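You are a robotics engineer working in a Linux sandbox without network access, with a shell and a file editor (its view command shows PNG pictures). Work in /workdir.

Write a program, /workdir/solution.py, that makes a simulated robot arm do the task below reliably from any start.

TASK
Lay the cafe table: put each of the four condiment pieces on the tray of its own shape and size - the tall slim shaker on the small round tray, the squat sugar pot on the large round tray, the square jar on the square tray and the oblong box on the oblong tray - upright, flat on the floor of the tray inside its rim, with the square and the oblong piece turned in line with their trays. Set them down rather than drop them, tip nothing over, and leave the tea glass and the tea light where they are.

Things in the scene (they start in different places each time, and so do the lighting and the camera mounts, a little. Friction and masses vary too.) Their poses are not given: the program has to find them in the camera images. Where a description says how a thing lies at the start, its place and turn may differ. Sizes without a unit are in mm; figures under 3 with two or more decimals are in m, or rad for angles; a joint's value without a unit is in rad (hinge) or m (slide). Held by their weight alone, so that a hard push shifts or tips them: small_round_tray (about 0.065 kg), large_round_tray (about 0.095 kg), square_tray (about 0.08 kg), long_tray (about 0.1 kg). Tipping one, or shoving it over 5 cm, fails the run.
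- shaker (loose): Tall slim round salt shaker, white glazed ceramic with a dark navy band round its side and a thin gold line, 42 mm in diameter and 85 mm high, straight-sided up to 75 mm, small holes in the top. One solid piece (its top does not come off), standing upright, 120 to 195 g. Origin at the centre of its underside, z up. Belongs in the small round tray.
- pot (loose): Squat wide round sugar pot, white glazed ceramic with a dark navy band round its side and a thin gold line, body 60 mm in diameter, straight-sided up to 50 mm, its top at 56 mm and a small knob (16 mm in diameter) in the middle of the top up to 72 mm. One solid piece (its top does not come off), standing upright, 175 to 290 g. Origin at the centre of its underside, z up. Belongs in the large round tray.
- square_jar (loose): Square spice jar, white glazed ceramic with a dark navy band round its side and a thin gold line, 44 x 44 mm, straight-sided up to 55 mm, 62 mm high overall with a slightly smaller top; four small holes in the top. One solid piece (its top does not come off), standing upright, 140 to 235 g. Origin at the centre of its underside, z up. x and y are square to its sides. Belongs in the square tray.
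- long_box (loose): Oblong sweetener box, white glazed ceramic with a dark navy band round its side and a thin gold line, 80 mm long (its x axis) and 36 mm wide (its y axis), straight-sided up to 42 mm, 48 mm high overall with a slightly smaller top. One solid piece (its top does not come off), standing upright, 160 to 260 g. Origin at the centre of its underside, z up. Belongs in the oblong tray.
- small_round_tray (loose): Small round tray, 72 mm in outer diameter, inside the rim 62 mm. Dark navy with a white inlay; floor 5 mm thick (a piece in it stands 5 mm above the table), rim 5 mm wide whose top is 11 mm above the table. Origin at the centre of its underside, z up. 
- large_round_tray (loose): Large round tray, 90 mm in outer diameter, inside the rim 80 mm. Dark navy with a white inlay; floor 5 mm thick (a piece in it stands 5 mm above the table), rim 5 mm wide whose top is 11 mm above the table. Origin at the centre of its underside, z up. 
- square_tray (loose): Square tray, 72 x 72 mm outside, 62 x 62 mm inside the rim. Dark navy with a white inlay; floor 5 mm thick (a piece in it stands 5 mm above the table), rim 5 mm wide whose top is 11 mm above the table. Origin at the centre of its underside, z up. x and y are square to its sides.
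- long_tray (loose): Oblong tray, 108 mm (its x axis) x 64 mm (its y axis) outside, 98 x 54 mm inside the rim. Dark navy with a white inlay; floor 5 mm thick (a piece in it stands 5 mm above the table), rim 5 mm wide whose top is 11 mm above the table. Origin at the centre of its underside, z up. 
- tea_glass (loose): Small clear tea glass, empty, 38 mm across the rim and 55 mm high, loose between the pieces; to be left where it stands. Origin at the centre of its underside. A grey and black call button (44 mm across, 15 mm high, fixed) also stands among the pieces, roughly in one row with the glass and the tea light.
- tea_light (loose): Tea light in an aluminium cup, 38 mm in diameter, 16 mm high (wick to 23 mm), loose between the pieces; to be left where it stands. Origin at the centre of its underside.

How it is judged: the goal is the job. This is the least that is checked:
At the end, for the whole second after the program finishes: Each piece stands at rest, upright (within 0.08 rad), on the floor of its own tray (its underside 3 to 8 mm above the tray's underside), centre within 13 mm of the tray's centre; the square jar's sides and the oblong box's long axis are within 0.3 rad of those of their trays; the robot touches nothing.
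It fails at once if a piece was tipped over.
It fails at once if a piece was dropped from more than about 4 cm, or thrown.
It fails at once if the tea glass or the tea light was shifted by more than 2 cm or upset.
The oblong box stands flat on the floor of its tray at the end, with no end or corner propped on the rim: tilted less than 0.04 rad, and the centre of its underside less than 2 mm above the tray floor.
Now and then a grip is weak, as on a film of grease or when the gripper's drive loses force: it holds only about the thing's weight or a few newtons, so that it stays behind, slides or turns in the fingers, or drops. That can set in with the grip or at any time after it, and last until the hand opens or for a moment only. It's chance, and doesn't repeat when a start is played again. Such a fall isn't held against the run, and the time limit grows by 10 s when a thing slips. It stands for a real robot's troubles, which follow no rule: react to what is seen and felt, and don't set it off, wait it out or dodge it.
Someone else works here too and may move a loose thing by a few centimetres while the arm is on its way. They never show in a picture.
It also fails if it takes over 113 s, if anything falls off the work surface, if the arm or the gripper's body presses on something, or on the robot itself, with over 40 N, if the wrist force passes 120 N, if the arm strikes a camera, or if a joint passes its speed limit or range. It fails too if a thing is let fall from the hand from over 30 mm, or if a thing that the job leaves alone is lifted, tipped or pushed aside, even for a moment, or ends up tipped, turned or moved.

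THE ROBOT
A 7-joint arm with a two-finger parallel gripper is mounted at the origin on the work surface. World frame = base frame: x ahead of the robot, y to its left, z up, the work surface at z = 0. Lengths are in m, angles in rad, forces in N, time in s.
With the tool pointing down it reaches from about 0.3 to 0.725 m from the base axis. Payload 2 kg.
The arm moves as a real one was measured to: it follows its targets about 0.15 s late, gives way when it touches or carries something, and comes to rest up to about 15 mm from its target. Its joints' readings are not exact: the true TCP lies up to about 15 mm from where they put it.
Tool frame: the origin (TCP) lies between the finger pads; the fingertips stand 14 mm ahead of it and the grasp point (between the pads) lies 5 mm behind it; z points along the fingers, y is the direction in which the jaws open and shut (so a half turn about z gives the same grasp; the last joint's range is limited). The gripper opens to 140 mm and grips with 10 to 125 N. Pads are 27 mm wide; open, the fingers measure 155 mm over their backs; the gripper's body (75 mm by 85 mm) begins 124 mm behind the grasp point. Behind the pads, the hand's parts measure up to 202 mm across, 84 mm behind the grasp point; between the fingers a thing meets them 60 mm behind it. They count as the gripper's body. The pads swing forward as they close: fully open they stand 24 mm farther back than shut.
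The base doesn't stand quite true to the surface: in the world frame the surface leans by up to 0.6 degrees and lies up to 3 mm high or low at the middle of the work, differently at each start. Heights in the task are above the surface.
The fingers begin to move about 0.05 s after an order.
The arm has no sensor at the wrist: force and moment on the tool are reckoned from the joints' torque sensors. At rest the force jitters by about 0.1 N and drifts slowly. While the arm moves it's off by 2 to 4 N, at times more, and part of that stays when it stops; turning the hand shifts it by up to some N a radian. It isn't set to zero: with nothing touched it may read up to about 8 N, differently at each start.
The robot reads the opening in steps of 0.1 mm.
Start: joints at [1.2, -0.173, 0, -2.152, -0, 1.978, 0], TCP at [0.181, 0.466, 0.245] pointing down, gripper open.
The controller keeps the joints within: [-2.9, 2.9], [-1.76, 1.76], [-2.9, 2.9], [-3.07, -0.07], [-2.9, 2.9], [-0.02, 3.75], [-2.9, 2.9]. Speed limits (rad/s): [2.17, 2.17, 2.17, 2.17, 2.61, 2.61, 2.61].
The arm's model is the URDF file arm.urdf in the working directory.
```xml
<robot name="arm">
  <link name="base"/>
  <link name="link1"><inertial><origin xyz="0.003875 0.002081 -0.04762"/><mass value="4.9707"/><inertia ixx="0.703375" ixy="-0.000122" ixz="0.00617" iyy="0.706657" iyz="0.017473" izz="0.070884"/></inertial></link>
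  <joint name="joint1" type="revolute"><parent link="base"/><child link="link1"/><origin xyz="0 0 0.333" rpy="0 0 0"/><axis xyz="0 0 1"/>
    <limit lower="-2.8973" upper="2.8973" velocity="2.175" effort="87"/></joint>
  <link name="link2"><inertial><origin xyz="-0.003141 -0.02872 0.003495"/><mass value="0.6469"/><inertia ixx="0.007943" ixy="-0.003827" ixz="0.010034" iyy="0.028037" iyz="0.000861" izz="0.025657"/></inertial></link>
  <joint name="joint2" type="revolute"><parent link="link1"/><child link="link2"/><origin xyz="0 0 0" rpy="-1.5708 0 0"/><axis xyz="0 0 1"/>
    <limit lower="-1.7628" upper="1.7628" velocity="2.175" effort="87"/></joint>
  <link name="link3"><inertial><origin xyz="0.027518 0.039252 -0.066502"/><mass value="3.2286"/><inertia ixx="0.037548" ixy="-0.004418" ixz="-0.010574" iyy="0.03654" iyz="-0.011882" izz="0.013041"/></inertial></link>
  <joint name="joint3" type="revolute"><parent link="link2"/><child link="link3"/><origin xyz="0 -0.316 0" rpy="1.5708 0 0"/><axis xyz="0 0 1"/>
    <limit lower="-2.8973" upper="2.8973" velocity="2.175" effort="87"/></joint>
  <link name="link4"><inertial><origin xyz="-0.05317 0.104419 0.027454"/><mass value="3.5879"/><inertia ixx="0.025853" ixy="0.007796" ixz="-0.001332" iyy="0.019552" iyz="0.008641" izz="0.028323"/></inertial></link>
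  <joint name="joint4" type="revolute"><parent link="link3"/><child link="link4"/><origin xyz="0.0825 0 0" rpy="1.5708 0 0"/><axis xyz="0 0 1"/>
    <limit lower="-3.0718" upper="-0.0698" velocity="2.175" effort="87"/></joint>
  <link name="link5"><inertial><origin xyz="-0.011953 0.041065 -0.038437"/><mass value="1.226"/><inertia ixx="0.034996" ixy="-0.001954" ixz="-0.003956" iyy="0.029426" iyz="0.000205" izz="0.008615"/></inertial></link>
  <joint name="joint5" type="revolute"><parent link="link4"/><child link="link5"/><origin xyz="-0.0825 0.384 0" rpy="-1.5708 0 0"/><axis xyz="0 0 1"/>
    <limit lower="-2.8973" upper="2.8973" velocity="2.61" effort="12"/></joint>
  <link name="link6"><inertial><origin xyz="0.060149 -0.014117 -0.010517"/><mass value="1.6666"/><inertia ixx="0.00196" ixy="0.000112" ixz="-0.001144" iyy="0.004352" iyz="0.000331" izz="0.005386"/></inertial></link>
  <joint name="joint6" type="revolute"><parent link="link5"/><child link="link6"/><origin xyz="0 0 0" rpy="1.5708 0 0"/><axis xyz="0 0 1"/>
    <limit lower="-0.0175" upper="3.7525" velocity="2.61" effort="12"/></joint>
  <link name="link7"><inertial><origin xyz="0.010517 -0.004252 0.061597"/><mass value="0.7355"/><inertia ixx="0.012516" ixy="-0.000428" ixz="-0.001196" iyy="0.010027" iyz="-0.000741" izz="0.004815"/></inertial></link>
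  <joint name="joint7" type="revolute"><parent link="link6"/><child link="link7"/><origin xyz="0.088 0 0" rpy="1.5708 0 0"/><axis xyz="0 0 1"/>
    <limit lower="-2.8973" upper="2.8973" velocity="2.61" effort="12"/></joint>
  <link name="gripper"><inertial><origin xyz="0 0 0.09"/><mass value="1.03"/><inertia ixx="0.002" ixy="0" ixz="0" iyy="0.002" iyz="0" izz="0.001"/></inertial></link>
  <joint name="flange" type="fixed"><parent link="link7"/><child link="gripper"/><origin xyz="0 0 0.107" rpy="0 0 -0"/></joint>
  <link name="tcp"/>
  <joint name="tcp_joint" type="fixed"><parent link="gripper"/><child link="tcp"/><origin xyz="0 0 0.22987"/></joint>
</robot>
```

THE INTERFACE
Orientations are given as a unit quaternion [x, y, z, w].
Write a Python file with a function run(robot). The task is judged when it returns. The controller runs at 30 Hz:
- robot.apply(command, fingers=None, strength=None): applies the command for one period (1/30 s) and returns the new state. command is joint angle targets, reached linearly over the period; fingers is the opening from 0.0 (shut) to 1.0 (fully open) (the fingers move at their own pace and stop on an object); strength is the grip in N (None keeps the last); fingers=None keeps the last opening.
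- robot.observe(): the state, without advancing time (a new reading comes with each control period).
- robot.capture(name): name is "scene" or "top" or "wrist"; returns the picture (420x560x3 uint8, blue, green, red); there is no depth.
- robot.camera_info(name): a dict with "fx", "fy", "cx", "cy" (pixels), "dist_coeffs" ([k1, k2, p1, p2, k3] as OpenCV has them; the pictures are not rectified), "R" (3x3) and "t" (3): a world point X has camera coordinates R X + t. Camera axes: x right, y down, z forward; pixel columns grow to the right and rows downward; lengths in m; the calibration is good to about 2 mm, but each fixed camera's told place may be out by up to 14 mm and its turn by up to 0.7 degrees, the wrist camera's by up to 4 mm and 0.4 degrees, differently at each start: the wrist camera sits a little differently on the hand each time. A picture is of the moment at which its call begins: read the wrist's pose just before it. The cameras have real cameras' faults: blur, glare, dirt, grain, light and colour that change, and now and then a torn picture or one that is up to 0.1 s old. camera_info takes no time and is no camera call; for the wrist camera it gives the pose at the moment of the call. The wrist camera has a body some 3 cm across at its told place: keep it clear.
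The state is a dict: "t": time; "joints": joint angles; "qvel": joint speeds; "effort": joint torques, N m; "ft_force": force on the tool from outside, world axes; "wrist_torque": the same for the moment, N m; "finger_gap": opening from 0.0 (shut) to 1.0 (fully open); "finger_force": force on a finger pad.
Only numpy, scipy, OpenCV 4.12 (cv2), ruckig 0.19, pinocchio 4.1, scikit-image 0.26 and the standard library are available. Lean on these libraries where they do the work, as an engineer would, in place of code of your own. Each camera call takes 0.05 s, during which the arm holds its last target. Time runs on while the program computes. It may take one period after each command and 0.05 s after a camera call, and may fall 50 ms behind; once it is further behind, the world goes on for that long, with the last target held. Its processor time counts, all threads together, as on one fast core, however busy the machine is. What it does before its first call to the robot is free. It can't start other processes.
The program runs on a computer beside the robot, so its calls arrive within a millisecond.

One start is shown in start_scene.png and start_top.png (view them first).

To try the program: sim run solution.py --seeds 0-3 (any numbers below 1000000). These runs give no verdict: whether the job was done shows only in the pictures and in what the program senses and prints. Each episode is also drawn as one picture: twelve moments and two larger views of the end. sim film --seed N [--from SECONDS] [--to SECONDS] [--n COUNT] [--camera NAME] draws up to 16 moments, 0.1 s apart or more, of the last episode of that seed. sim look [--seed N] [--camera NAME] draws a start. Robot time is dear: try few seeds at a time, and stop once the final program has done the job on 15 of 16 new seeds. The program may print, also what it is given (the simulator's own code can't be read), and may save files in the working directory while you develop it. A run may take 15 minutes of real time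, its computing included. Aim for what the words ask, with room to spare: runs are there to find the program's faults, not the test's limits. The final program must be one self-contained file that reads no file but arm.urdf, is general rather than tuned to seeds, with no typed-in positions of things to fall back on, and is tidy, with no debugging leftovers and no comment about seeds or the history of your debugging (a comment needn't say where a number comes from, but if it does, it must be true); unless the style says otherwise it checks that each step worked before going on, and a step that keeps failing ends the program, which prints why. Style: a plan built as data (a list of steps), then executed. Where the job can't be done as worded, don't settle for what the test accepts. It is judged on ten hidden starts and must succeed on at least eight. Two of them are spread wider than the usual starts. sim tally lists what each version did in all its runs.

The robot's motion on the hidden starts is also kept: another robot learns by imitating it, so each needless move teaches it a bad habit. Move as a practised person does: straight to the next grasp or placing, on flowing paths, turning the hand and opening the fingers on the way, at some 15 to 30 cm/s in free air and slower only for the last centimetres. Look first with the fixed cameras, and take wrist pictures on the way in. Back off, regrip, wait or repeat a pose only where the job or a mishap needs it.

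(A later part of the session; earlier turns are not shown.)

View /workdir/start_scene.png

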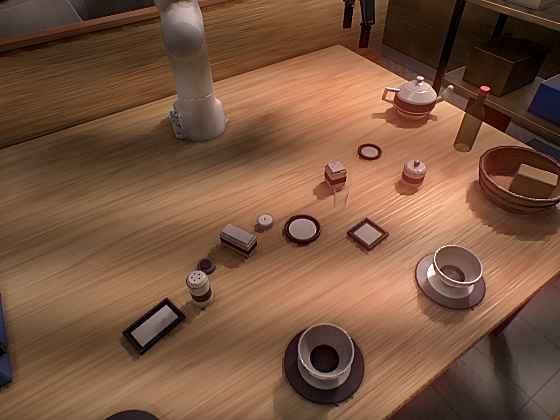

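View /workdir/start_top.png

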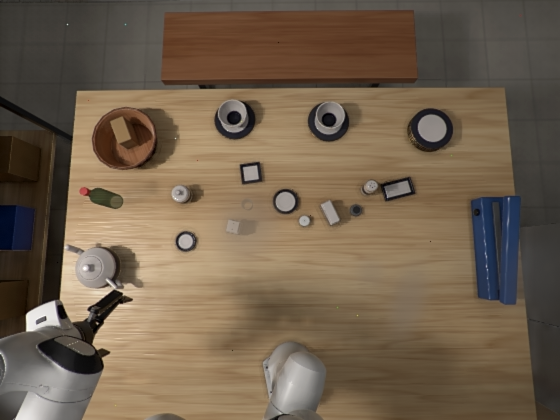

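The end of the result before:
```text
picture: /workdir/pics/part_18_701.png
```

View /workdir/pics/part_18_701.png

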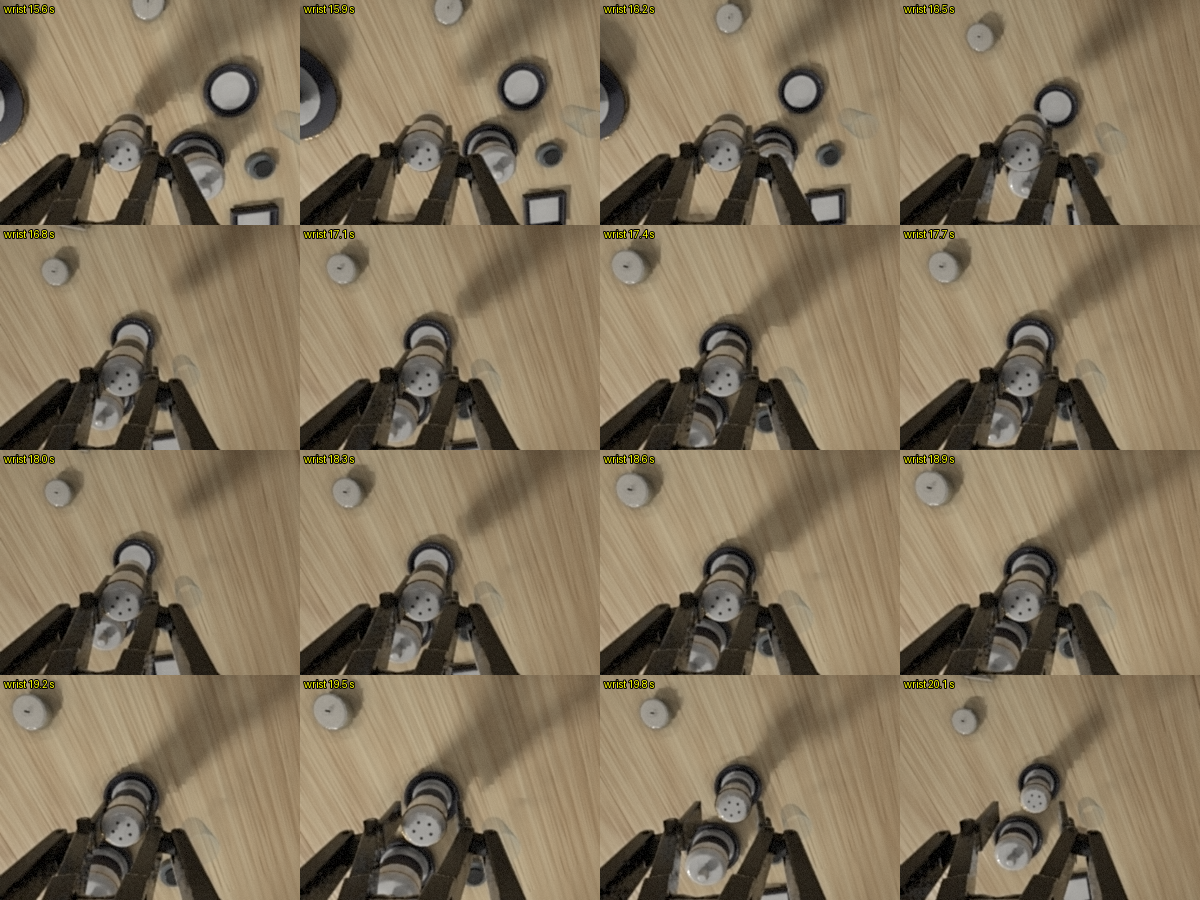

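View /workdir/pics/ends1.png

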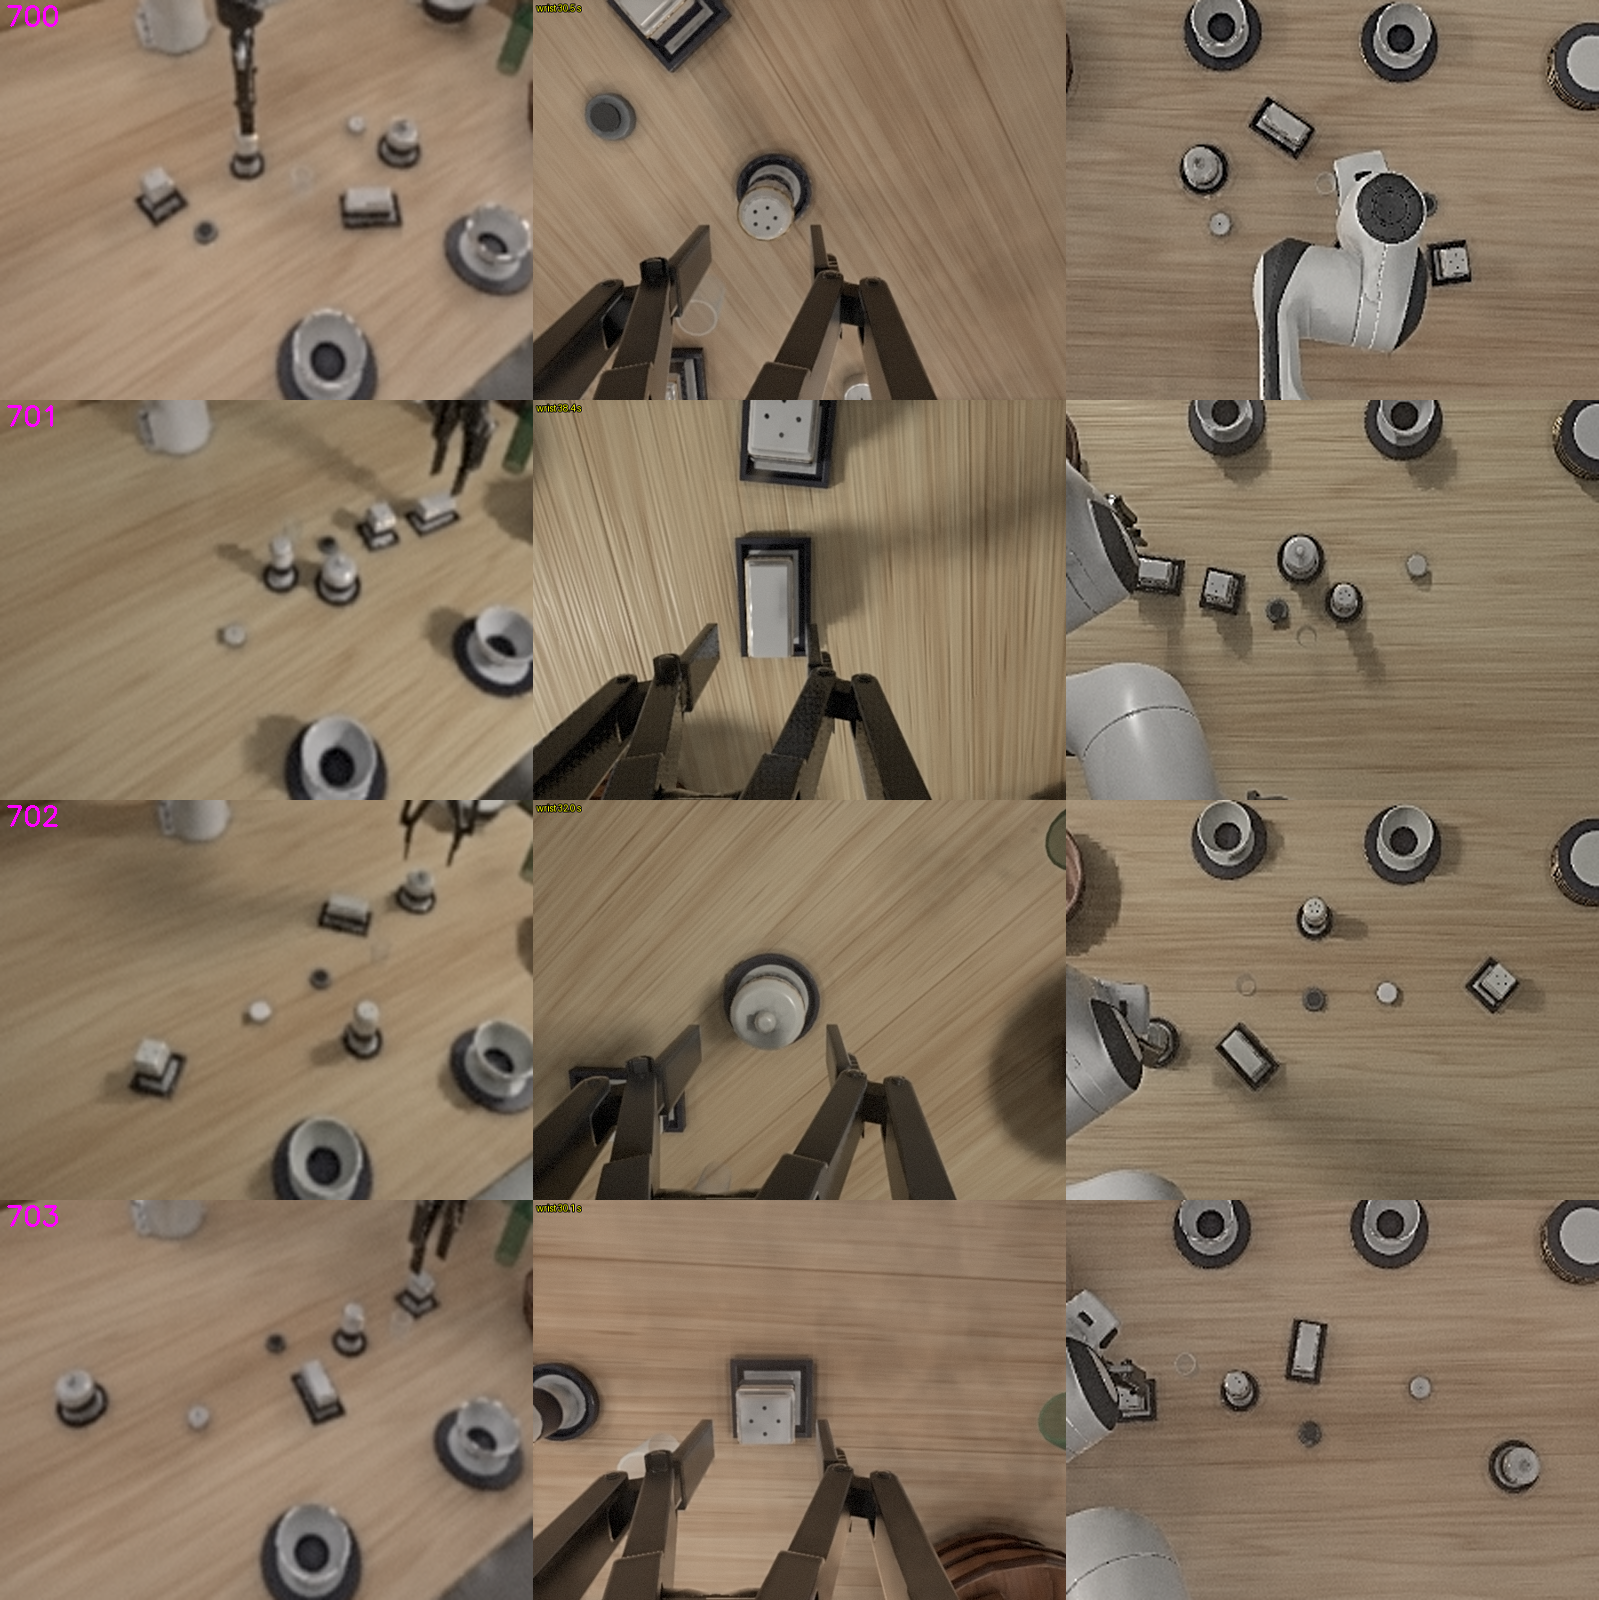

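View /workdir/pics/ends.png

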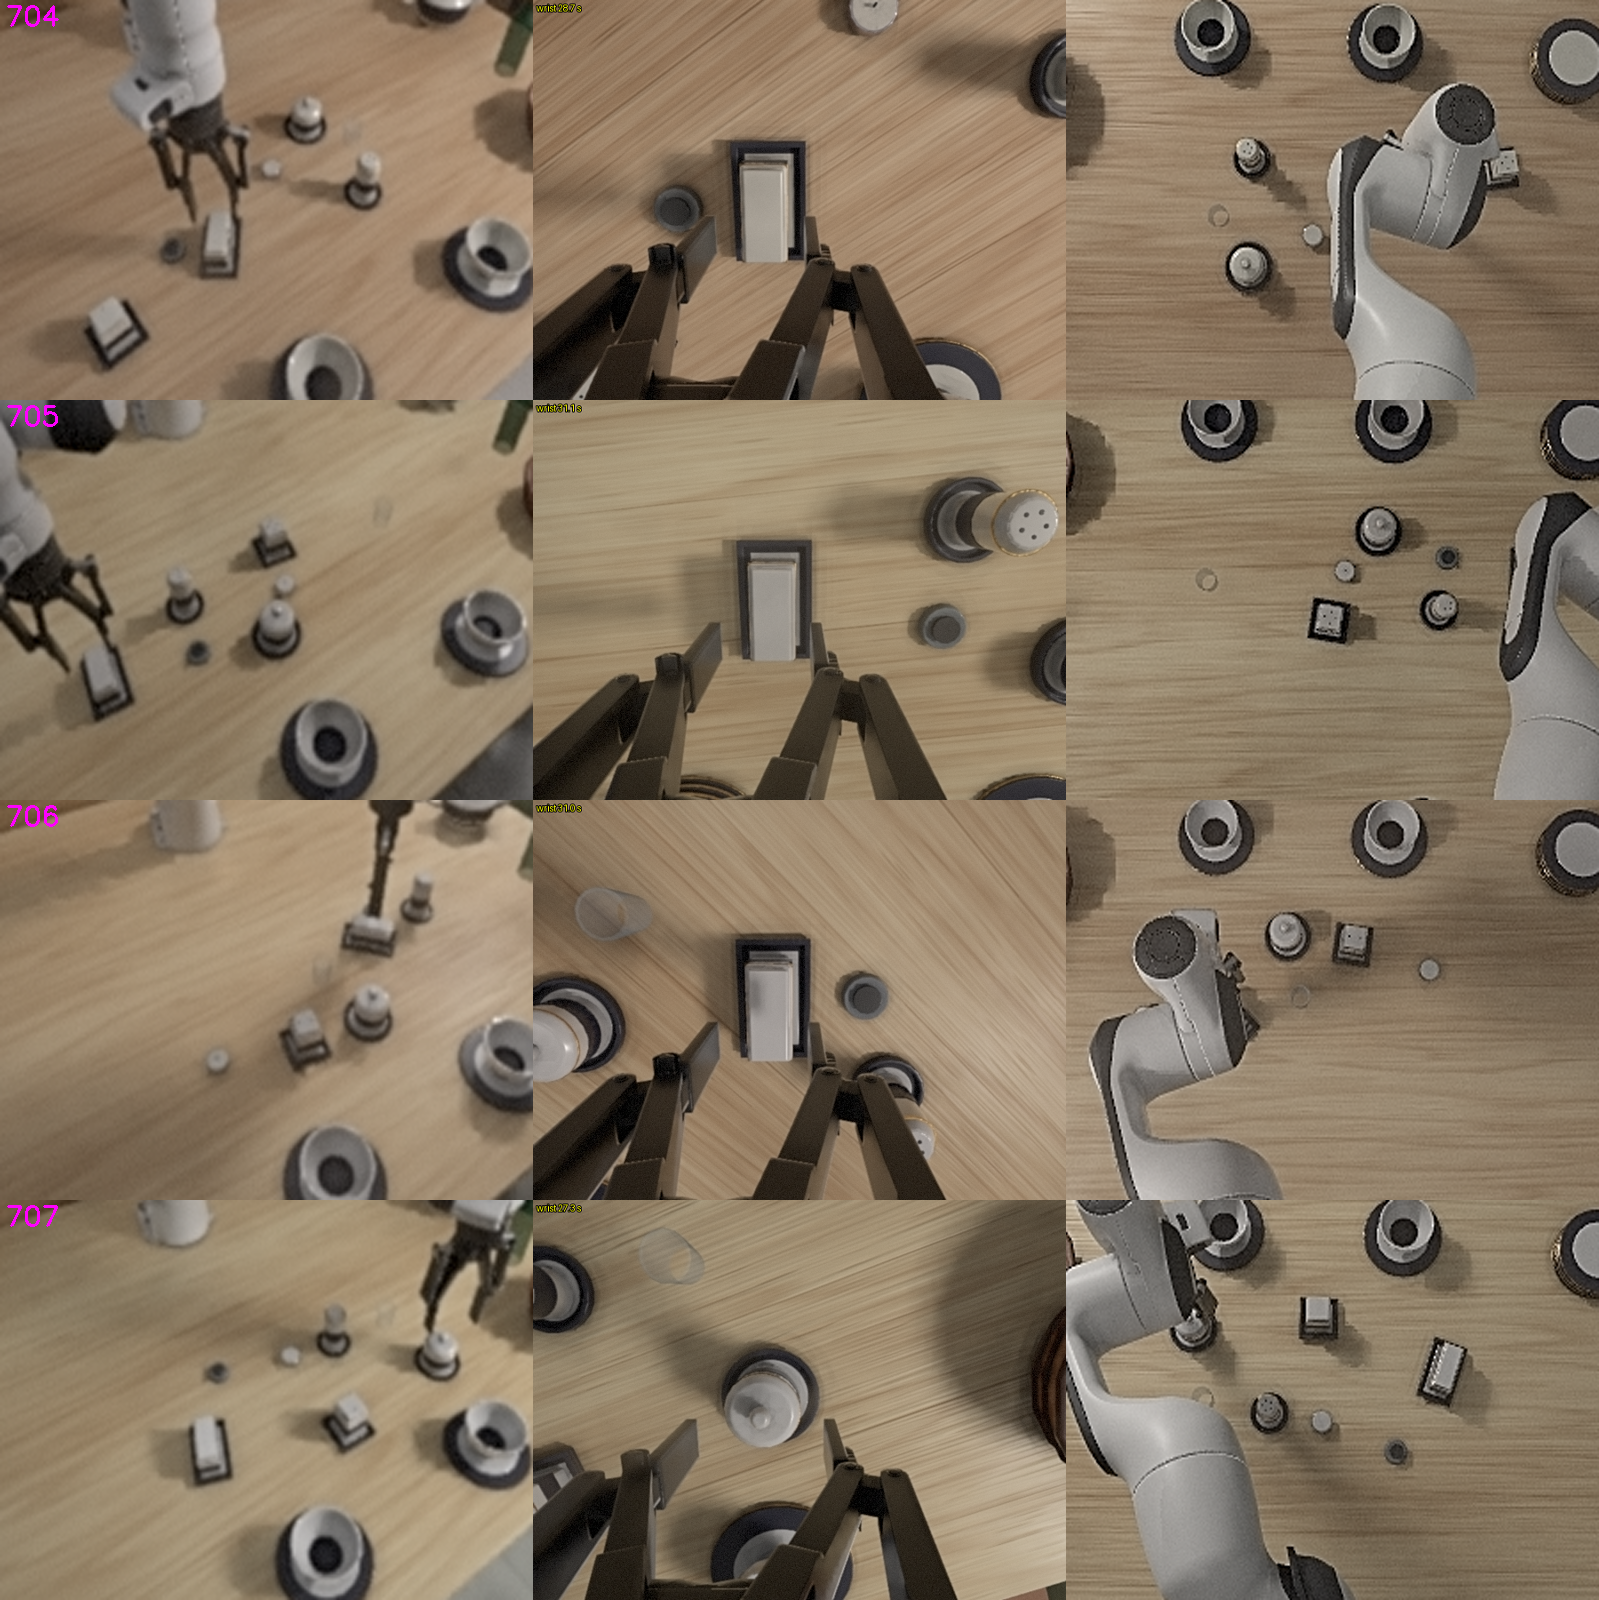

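```bash
cd /workdir && md5sum solution.py; sim run solution.py --seeds 708-711; sim tally | tail -1; sim run solution.py --seeds 712-715; sim tally | tail -1; python3 dev/ends.py 708 709 710 711; cp pics/ends.png pics/ends1.png; python3 dev/ends.py 712 713 714 715
```

```text
782f371193e4516c490a5bea70121080  solution.py
seed 708: ran (30.63 s, 1.03 s of it while the program computed)
  peaks (forces smoothed over 0.04 s; joint_speed as a share of its limit): {'wrist_N': 10.01, 'joint_speed': 0.7}
  printed:
    The table is laid after 29.1 s
seed 709: ran (30.02 s, 0.97 s of it while the program computed)
  peaks (forces smoothed over 0.04 s; joint_speed as a share of its limit): {'wrist_N': 9.0, 'joint_speed': 0.49}; upsets: ['shaker was moved 29 mm at 4.0 s']
  printed:
    The table is laid after 28.5 s
seed 710: ran (28.37 s, 0.97 s of it while the program computed)
  peaks (forces smoothed over 0.04 s; joint_speed as a share of its limit): {'wrist_N': 7.94, 'joint_speed': 0.59}
  printed:
    The table is laid after 26.8 s
seed 711: ran (30.38 s, 1.57 s of it while the program computed)
  peaks (forces smoothed over 0.04 s; joint_speed as a share of its limit): {'wrist_N': 8.23, 'joint_speed': 0.34}; upsets: ['shaker was moved 17 mm at 2.1 s']
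  printed:
    20.6 s, check: the square_jar does not stand inside its tray
    23.1 s, pick: the square_jar is not where it was last seen
    24.9 s, pick: the square_jar is not where it was last seen
    26.7 s, pick: the square_jar is not where it was last seen
    28.5 s, pick: the square_jar is not where it was last seen
    Giving up: the step 'pick' failed 4 times
seed 708 drawn, picture: /workdir/pics/film_143_708.png
seed 709 drawn, picture: /workdir/pics/film_143_709.png
seed 710 drawn, picture: /workdir/pics/film_143_710.png
seed 711 drawn, picture: /workdir/pics/film_143_711.png
4 run
version 23, solution.py as it stands: 12 runs, on seeds 700-711; peak wrist force 11 N, highest fall 0 mm, largest shift of a thing to be left alone 0 mm
seed 712: ran (27.39 s, 1.01 s of it while the program computed)
  peaks (forces smoothed over 0.04 s; joint_speed as a share of its limit): {'wrist_N': 8.65, 'joint_speed': 0.68}; upsets: ['shaker was moved 18 mm at 5.0 s']
  printed:
    The table is laid after 25.9 s
seed 713: ran (29.53 s, 1.08 s of it while the program computed)
  peaks (forces smoothed over 0.04 s; joint_speed as a share of its limit): {'wrist_N': 7.75, 'joint_speed': 0.45}; upsets: ['shaker was moved 25 mm at 5.3 s']
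  printed:
    The table is laid after 28.0 s
seed 714: ran (31.3 s, 1.2 s of it while the program computed)
  peaks (forces smoothed over 0.04 s; joint_speed as a share of its limit): {'wrist_N': 9.07, 'joint_speed': 0.59}
  printed:
    The table is laid after 29.8 s
seed 715: ran (28.37 s, 1.17 s of it while the program computed)
  peaks (forces smoothed over 0.04 s; joint_speed as a share of its limit): {'wrist_N': 10.47, 'joint_speed': 0.53}; upsets: ['shaker was moved 33 mm at 18.0 s']
  printed:
    The table is laid after 26.8 s
seed 712 drawn, picture: /workdir/pics/film_147_712.png
seed 713 drawn, picture: /workdir/pics/film_147_713.png
seed 714 drawn, picture: /workdir/pics/film_147_714.png
seed 715 drawn, picture: /workdir/pics/film_147_715.png
4 run
version 23, solution.py as it stands: 16 runs, on seeds 700-715; peak wrist force 11 N, highest fall 0 mm, largest shift of a thing to be left alone 0 mm
```

View /workdir/pics/ends1.png

View /workdir/pics/ends.png

View /workdir/pics/film_143_711.png

```bash
cd /workdir && sim film --seed 711 --from 16 --to 24 --n 16 --camera wrist
```

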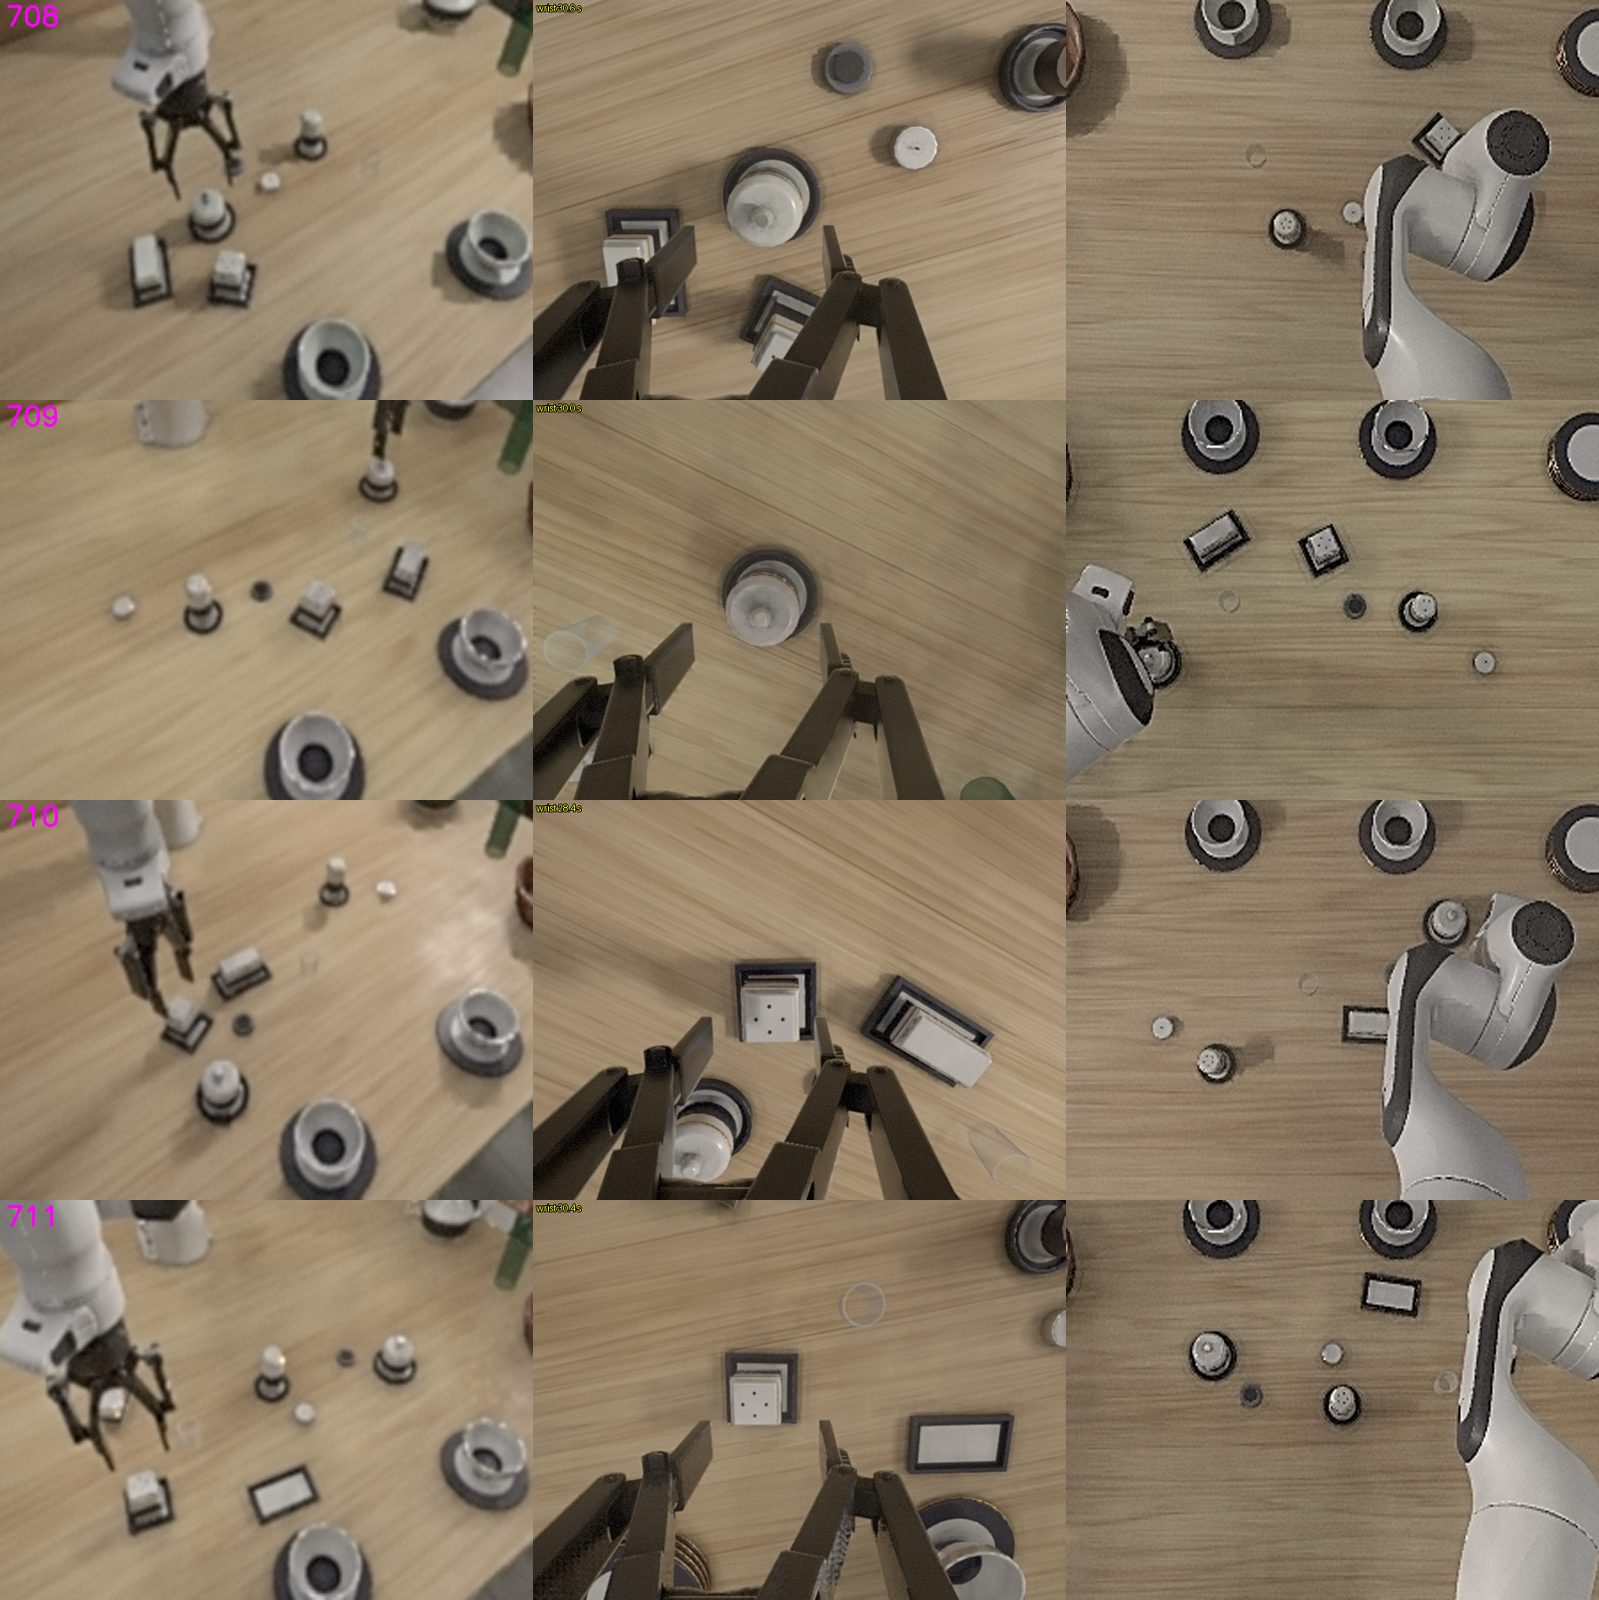

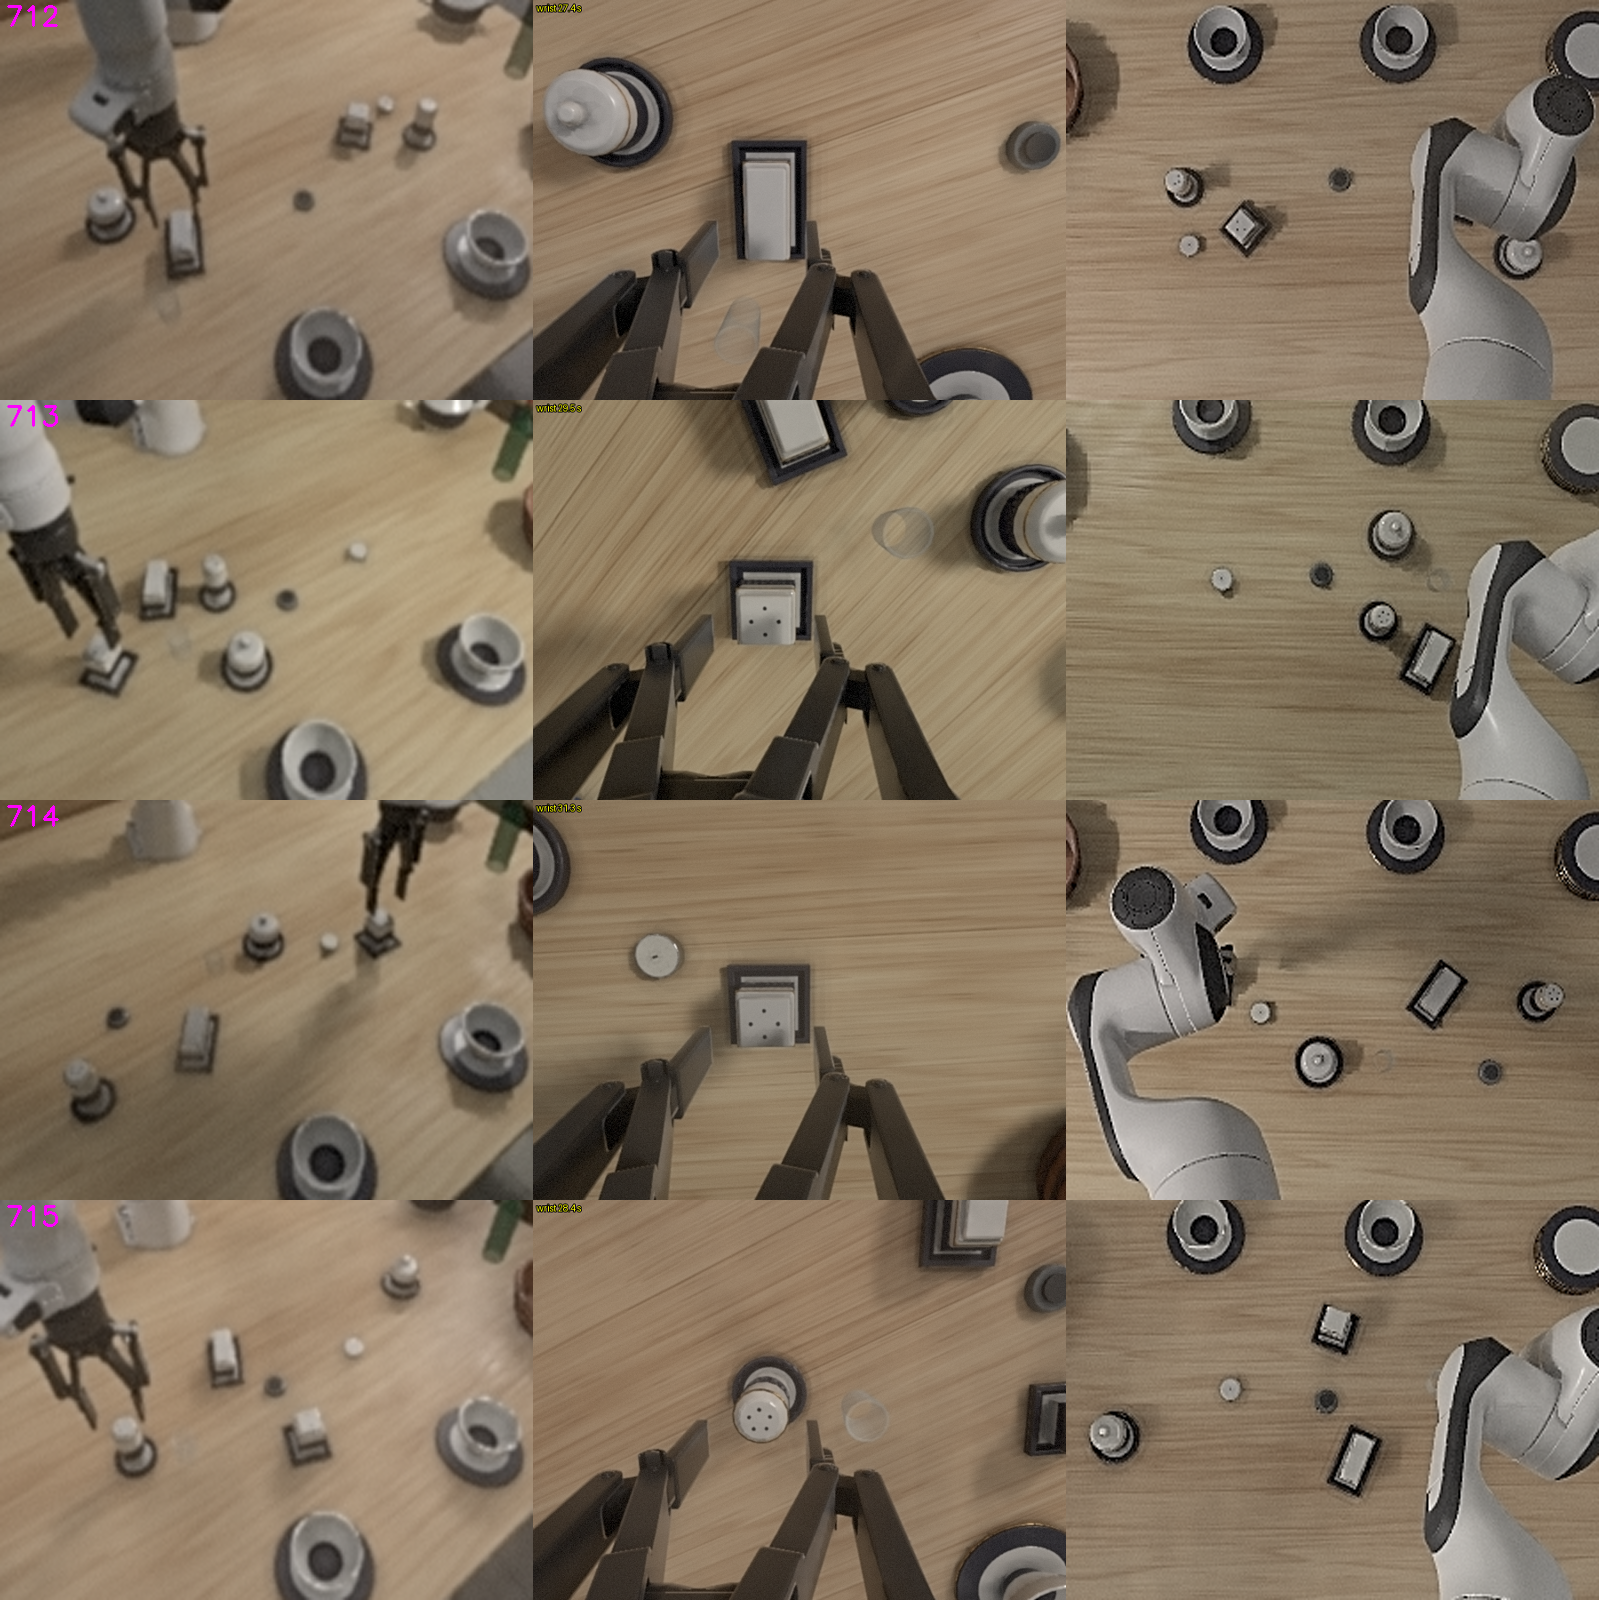

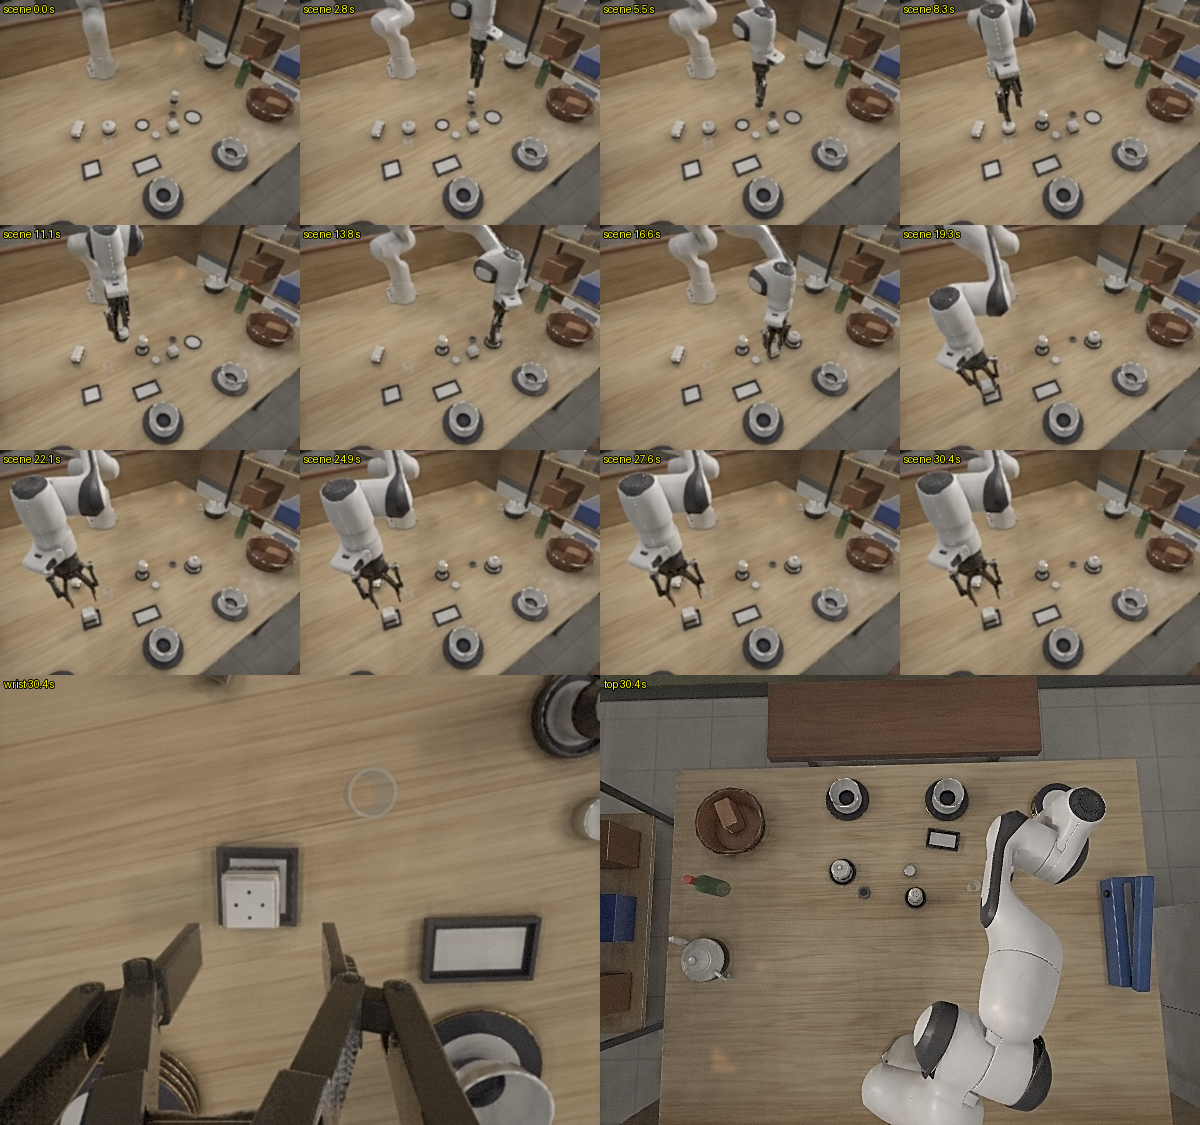

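```text
picture: /workdir/pics/part_19_711.png
```

View /workdir/pics/part_19_711.png

```bash
cd /workdir && md5sum solution.py; grep -n -i "dbg\|seed\|pickle\|open(" solution.py; grep -n "print(" solution.py; sim tally | tail -14
```

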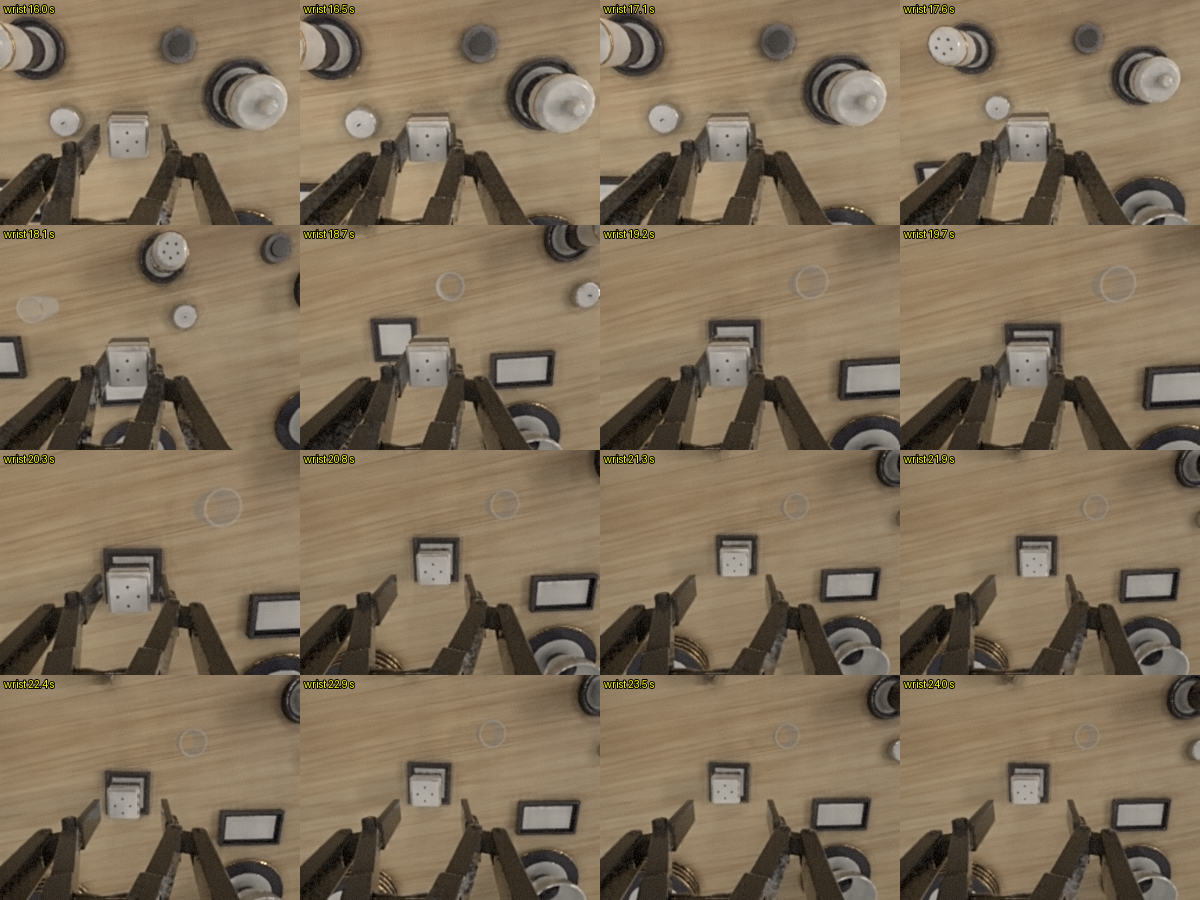

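```text
782f371193e4516c490a5bea70121080  solution.py
1169:                print(f"Giving up: {mishap}")
1177:            print(f"{arm.time:.1f} s, {step.action}: {mishap}")
1180:                print(f"Giving up: the step '{step.action}' failed {MOST_FAILURES} times")
1186:    print(f"The table is laid after {arm.time:.1f} s")
versions 1-11: 82 runs
version 12, trial.py: 2 runs, on seeds 17,113; peak wrist force 10 N, highest fall 0 mm, largest shift of a thing to be left alone 0 mm
version 13, solution.py: 8 runs, on seeds 200-207; peak wrist force 14 N, highest fall 16 mm, largest shift of a thing to be left alone 0 mm
version 14, trial.py: 1 runs, on seeds 207; peak wrist force 10 N, highest fall 0 mm, largest shift of a thing to be left alone 0 mm
version 15, solution.py: 16 runs, on seeds 300-315; peak wrist force 12 N, highest fall 11 mm, largest shift of a thing to be left alone 0 mm
version 16, trial.py: 2 runs, on seeds 309,312; peak wrist force 9 N, highest fall 2 mm, largest shift of a thing to be left alone 0 mm
version 17, trial.py: 2 runs, on seeds 309,400; peak wrist force 8 N, highest fall 0 mm, largest shift of a thing to be left alone 92 mm
version 18, solution.py: 8 runs, on seeds 400-407; peak wrist force 10 N, highest fall 11 mm, largest shift of a thing to be left alone 90 mm
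version 19, trial.py: 1 runs, on seeds 400; peak wrist force 11 N, highest fall 0 mm, largest shift of a thing to be left alone 0 mm
version 20, solution.py: 4 runs, on seeds 500-503; peak wrist force 9 N, highest fall 0 mm, largest shift of a thing to be left alone 0 mm
version 21, trial.py: 1 runs, on seeds 501; peak wrist force 8 N, highest fall 0 mm, largest shift of a thing to be left alone 0 mm
version 22, solution.py: 4 runs, on seeds 600-603; peak wrist force 10 N, highest fall 0 mm, largest shift of a thing to be left alone 0 mm
version 23, solution.py as it stands: 16 runs, on seeds 700-715; peak wrist force 11 N, highest fall 0 mm, largest shift of a thing to be left alone 0 mm
```

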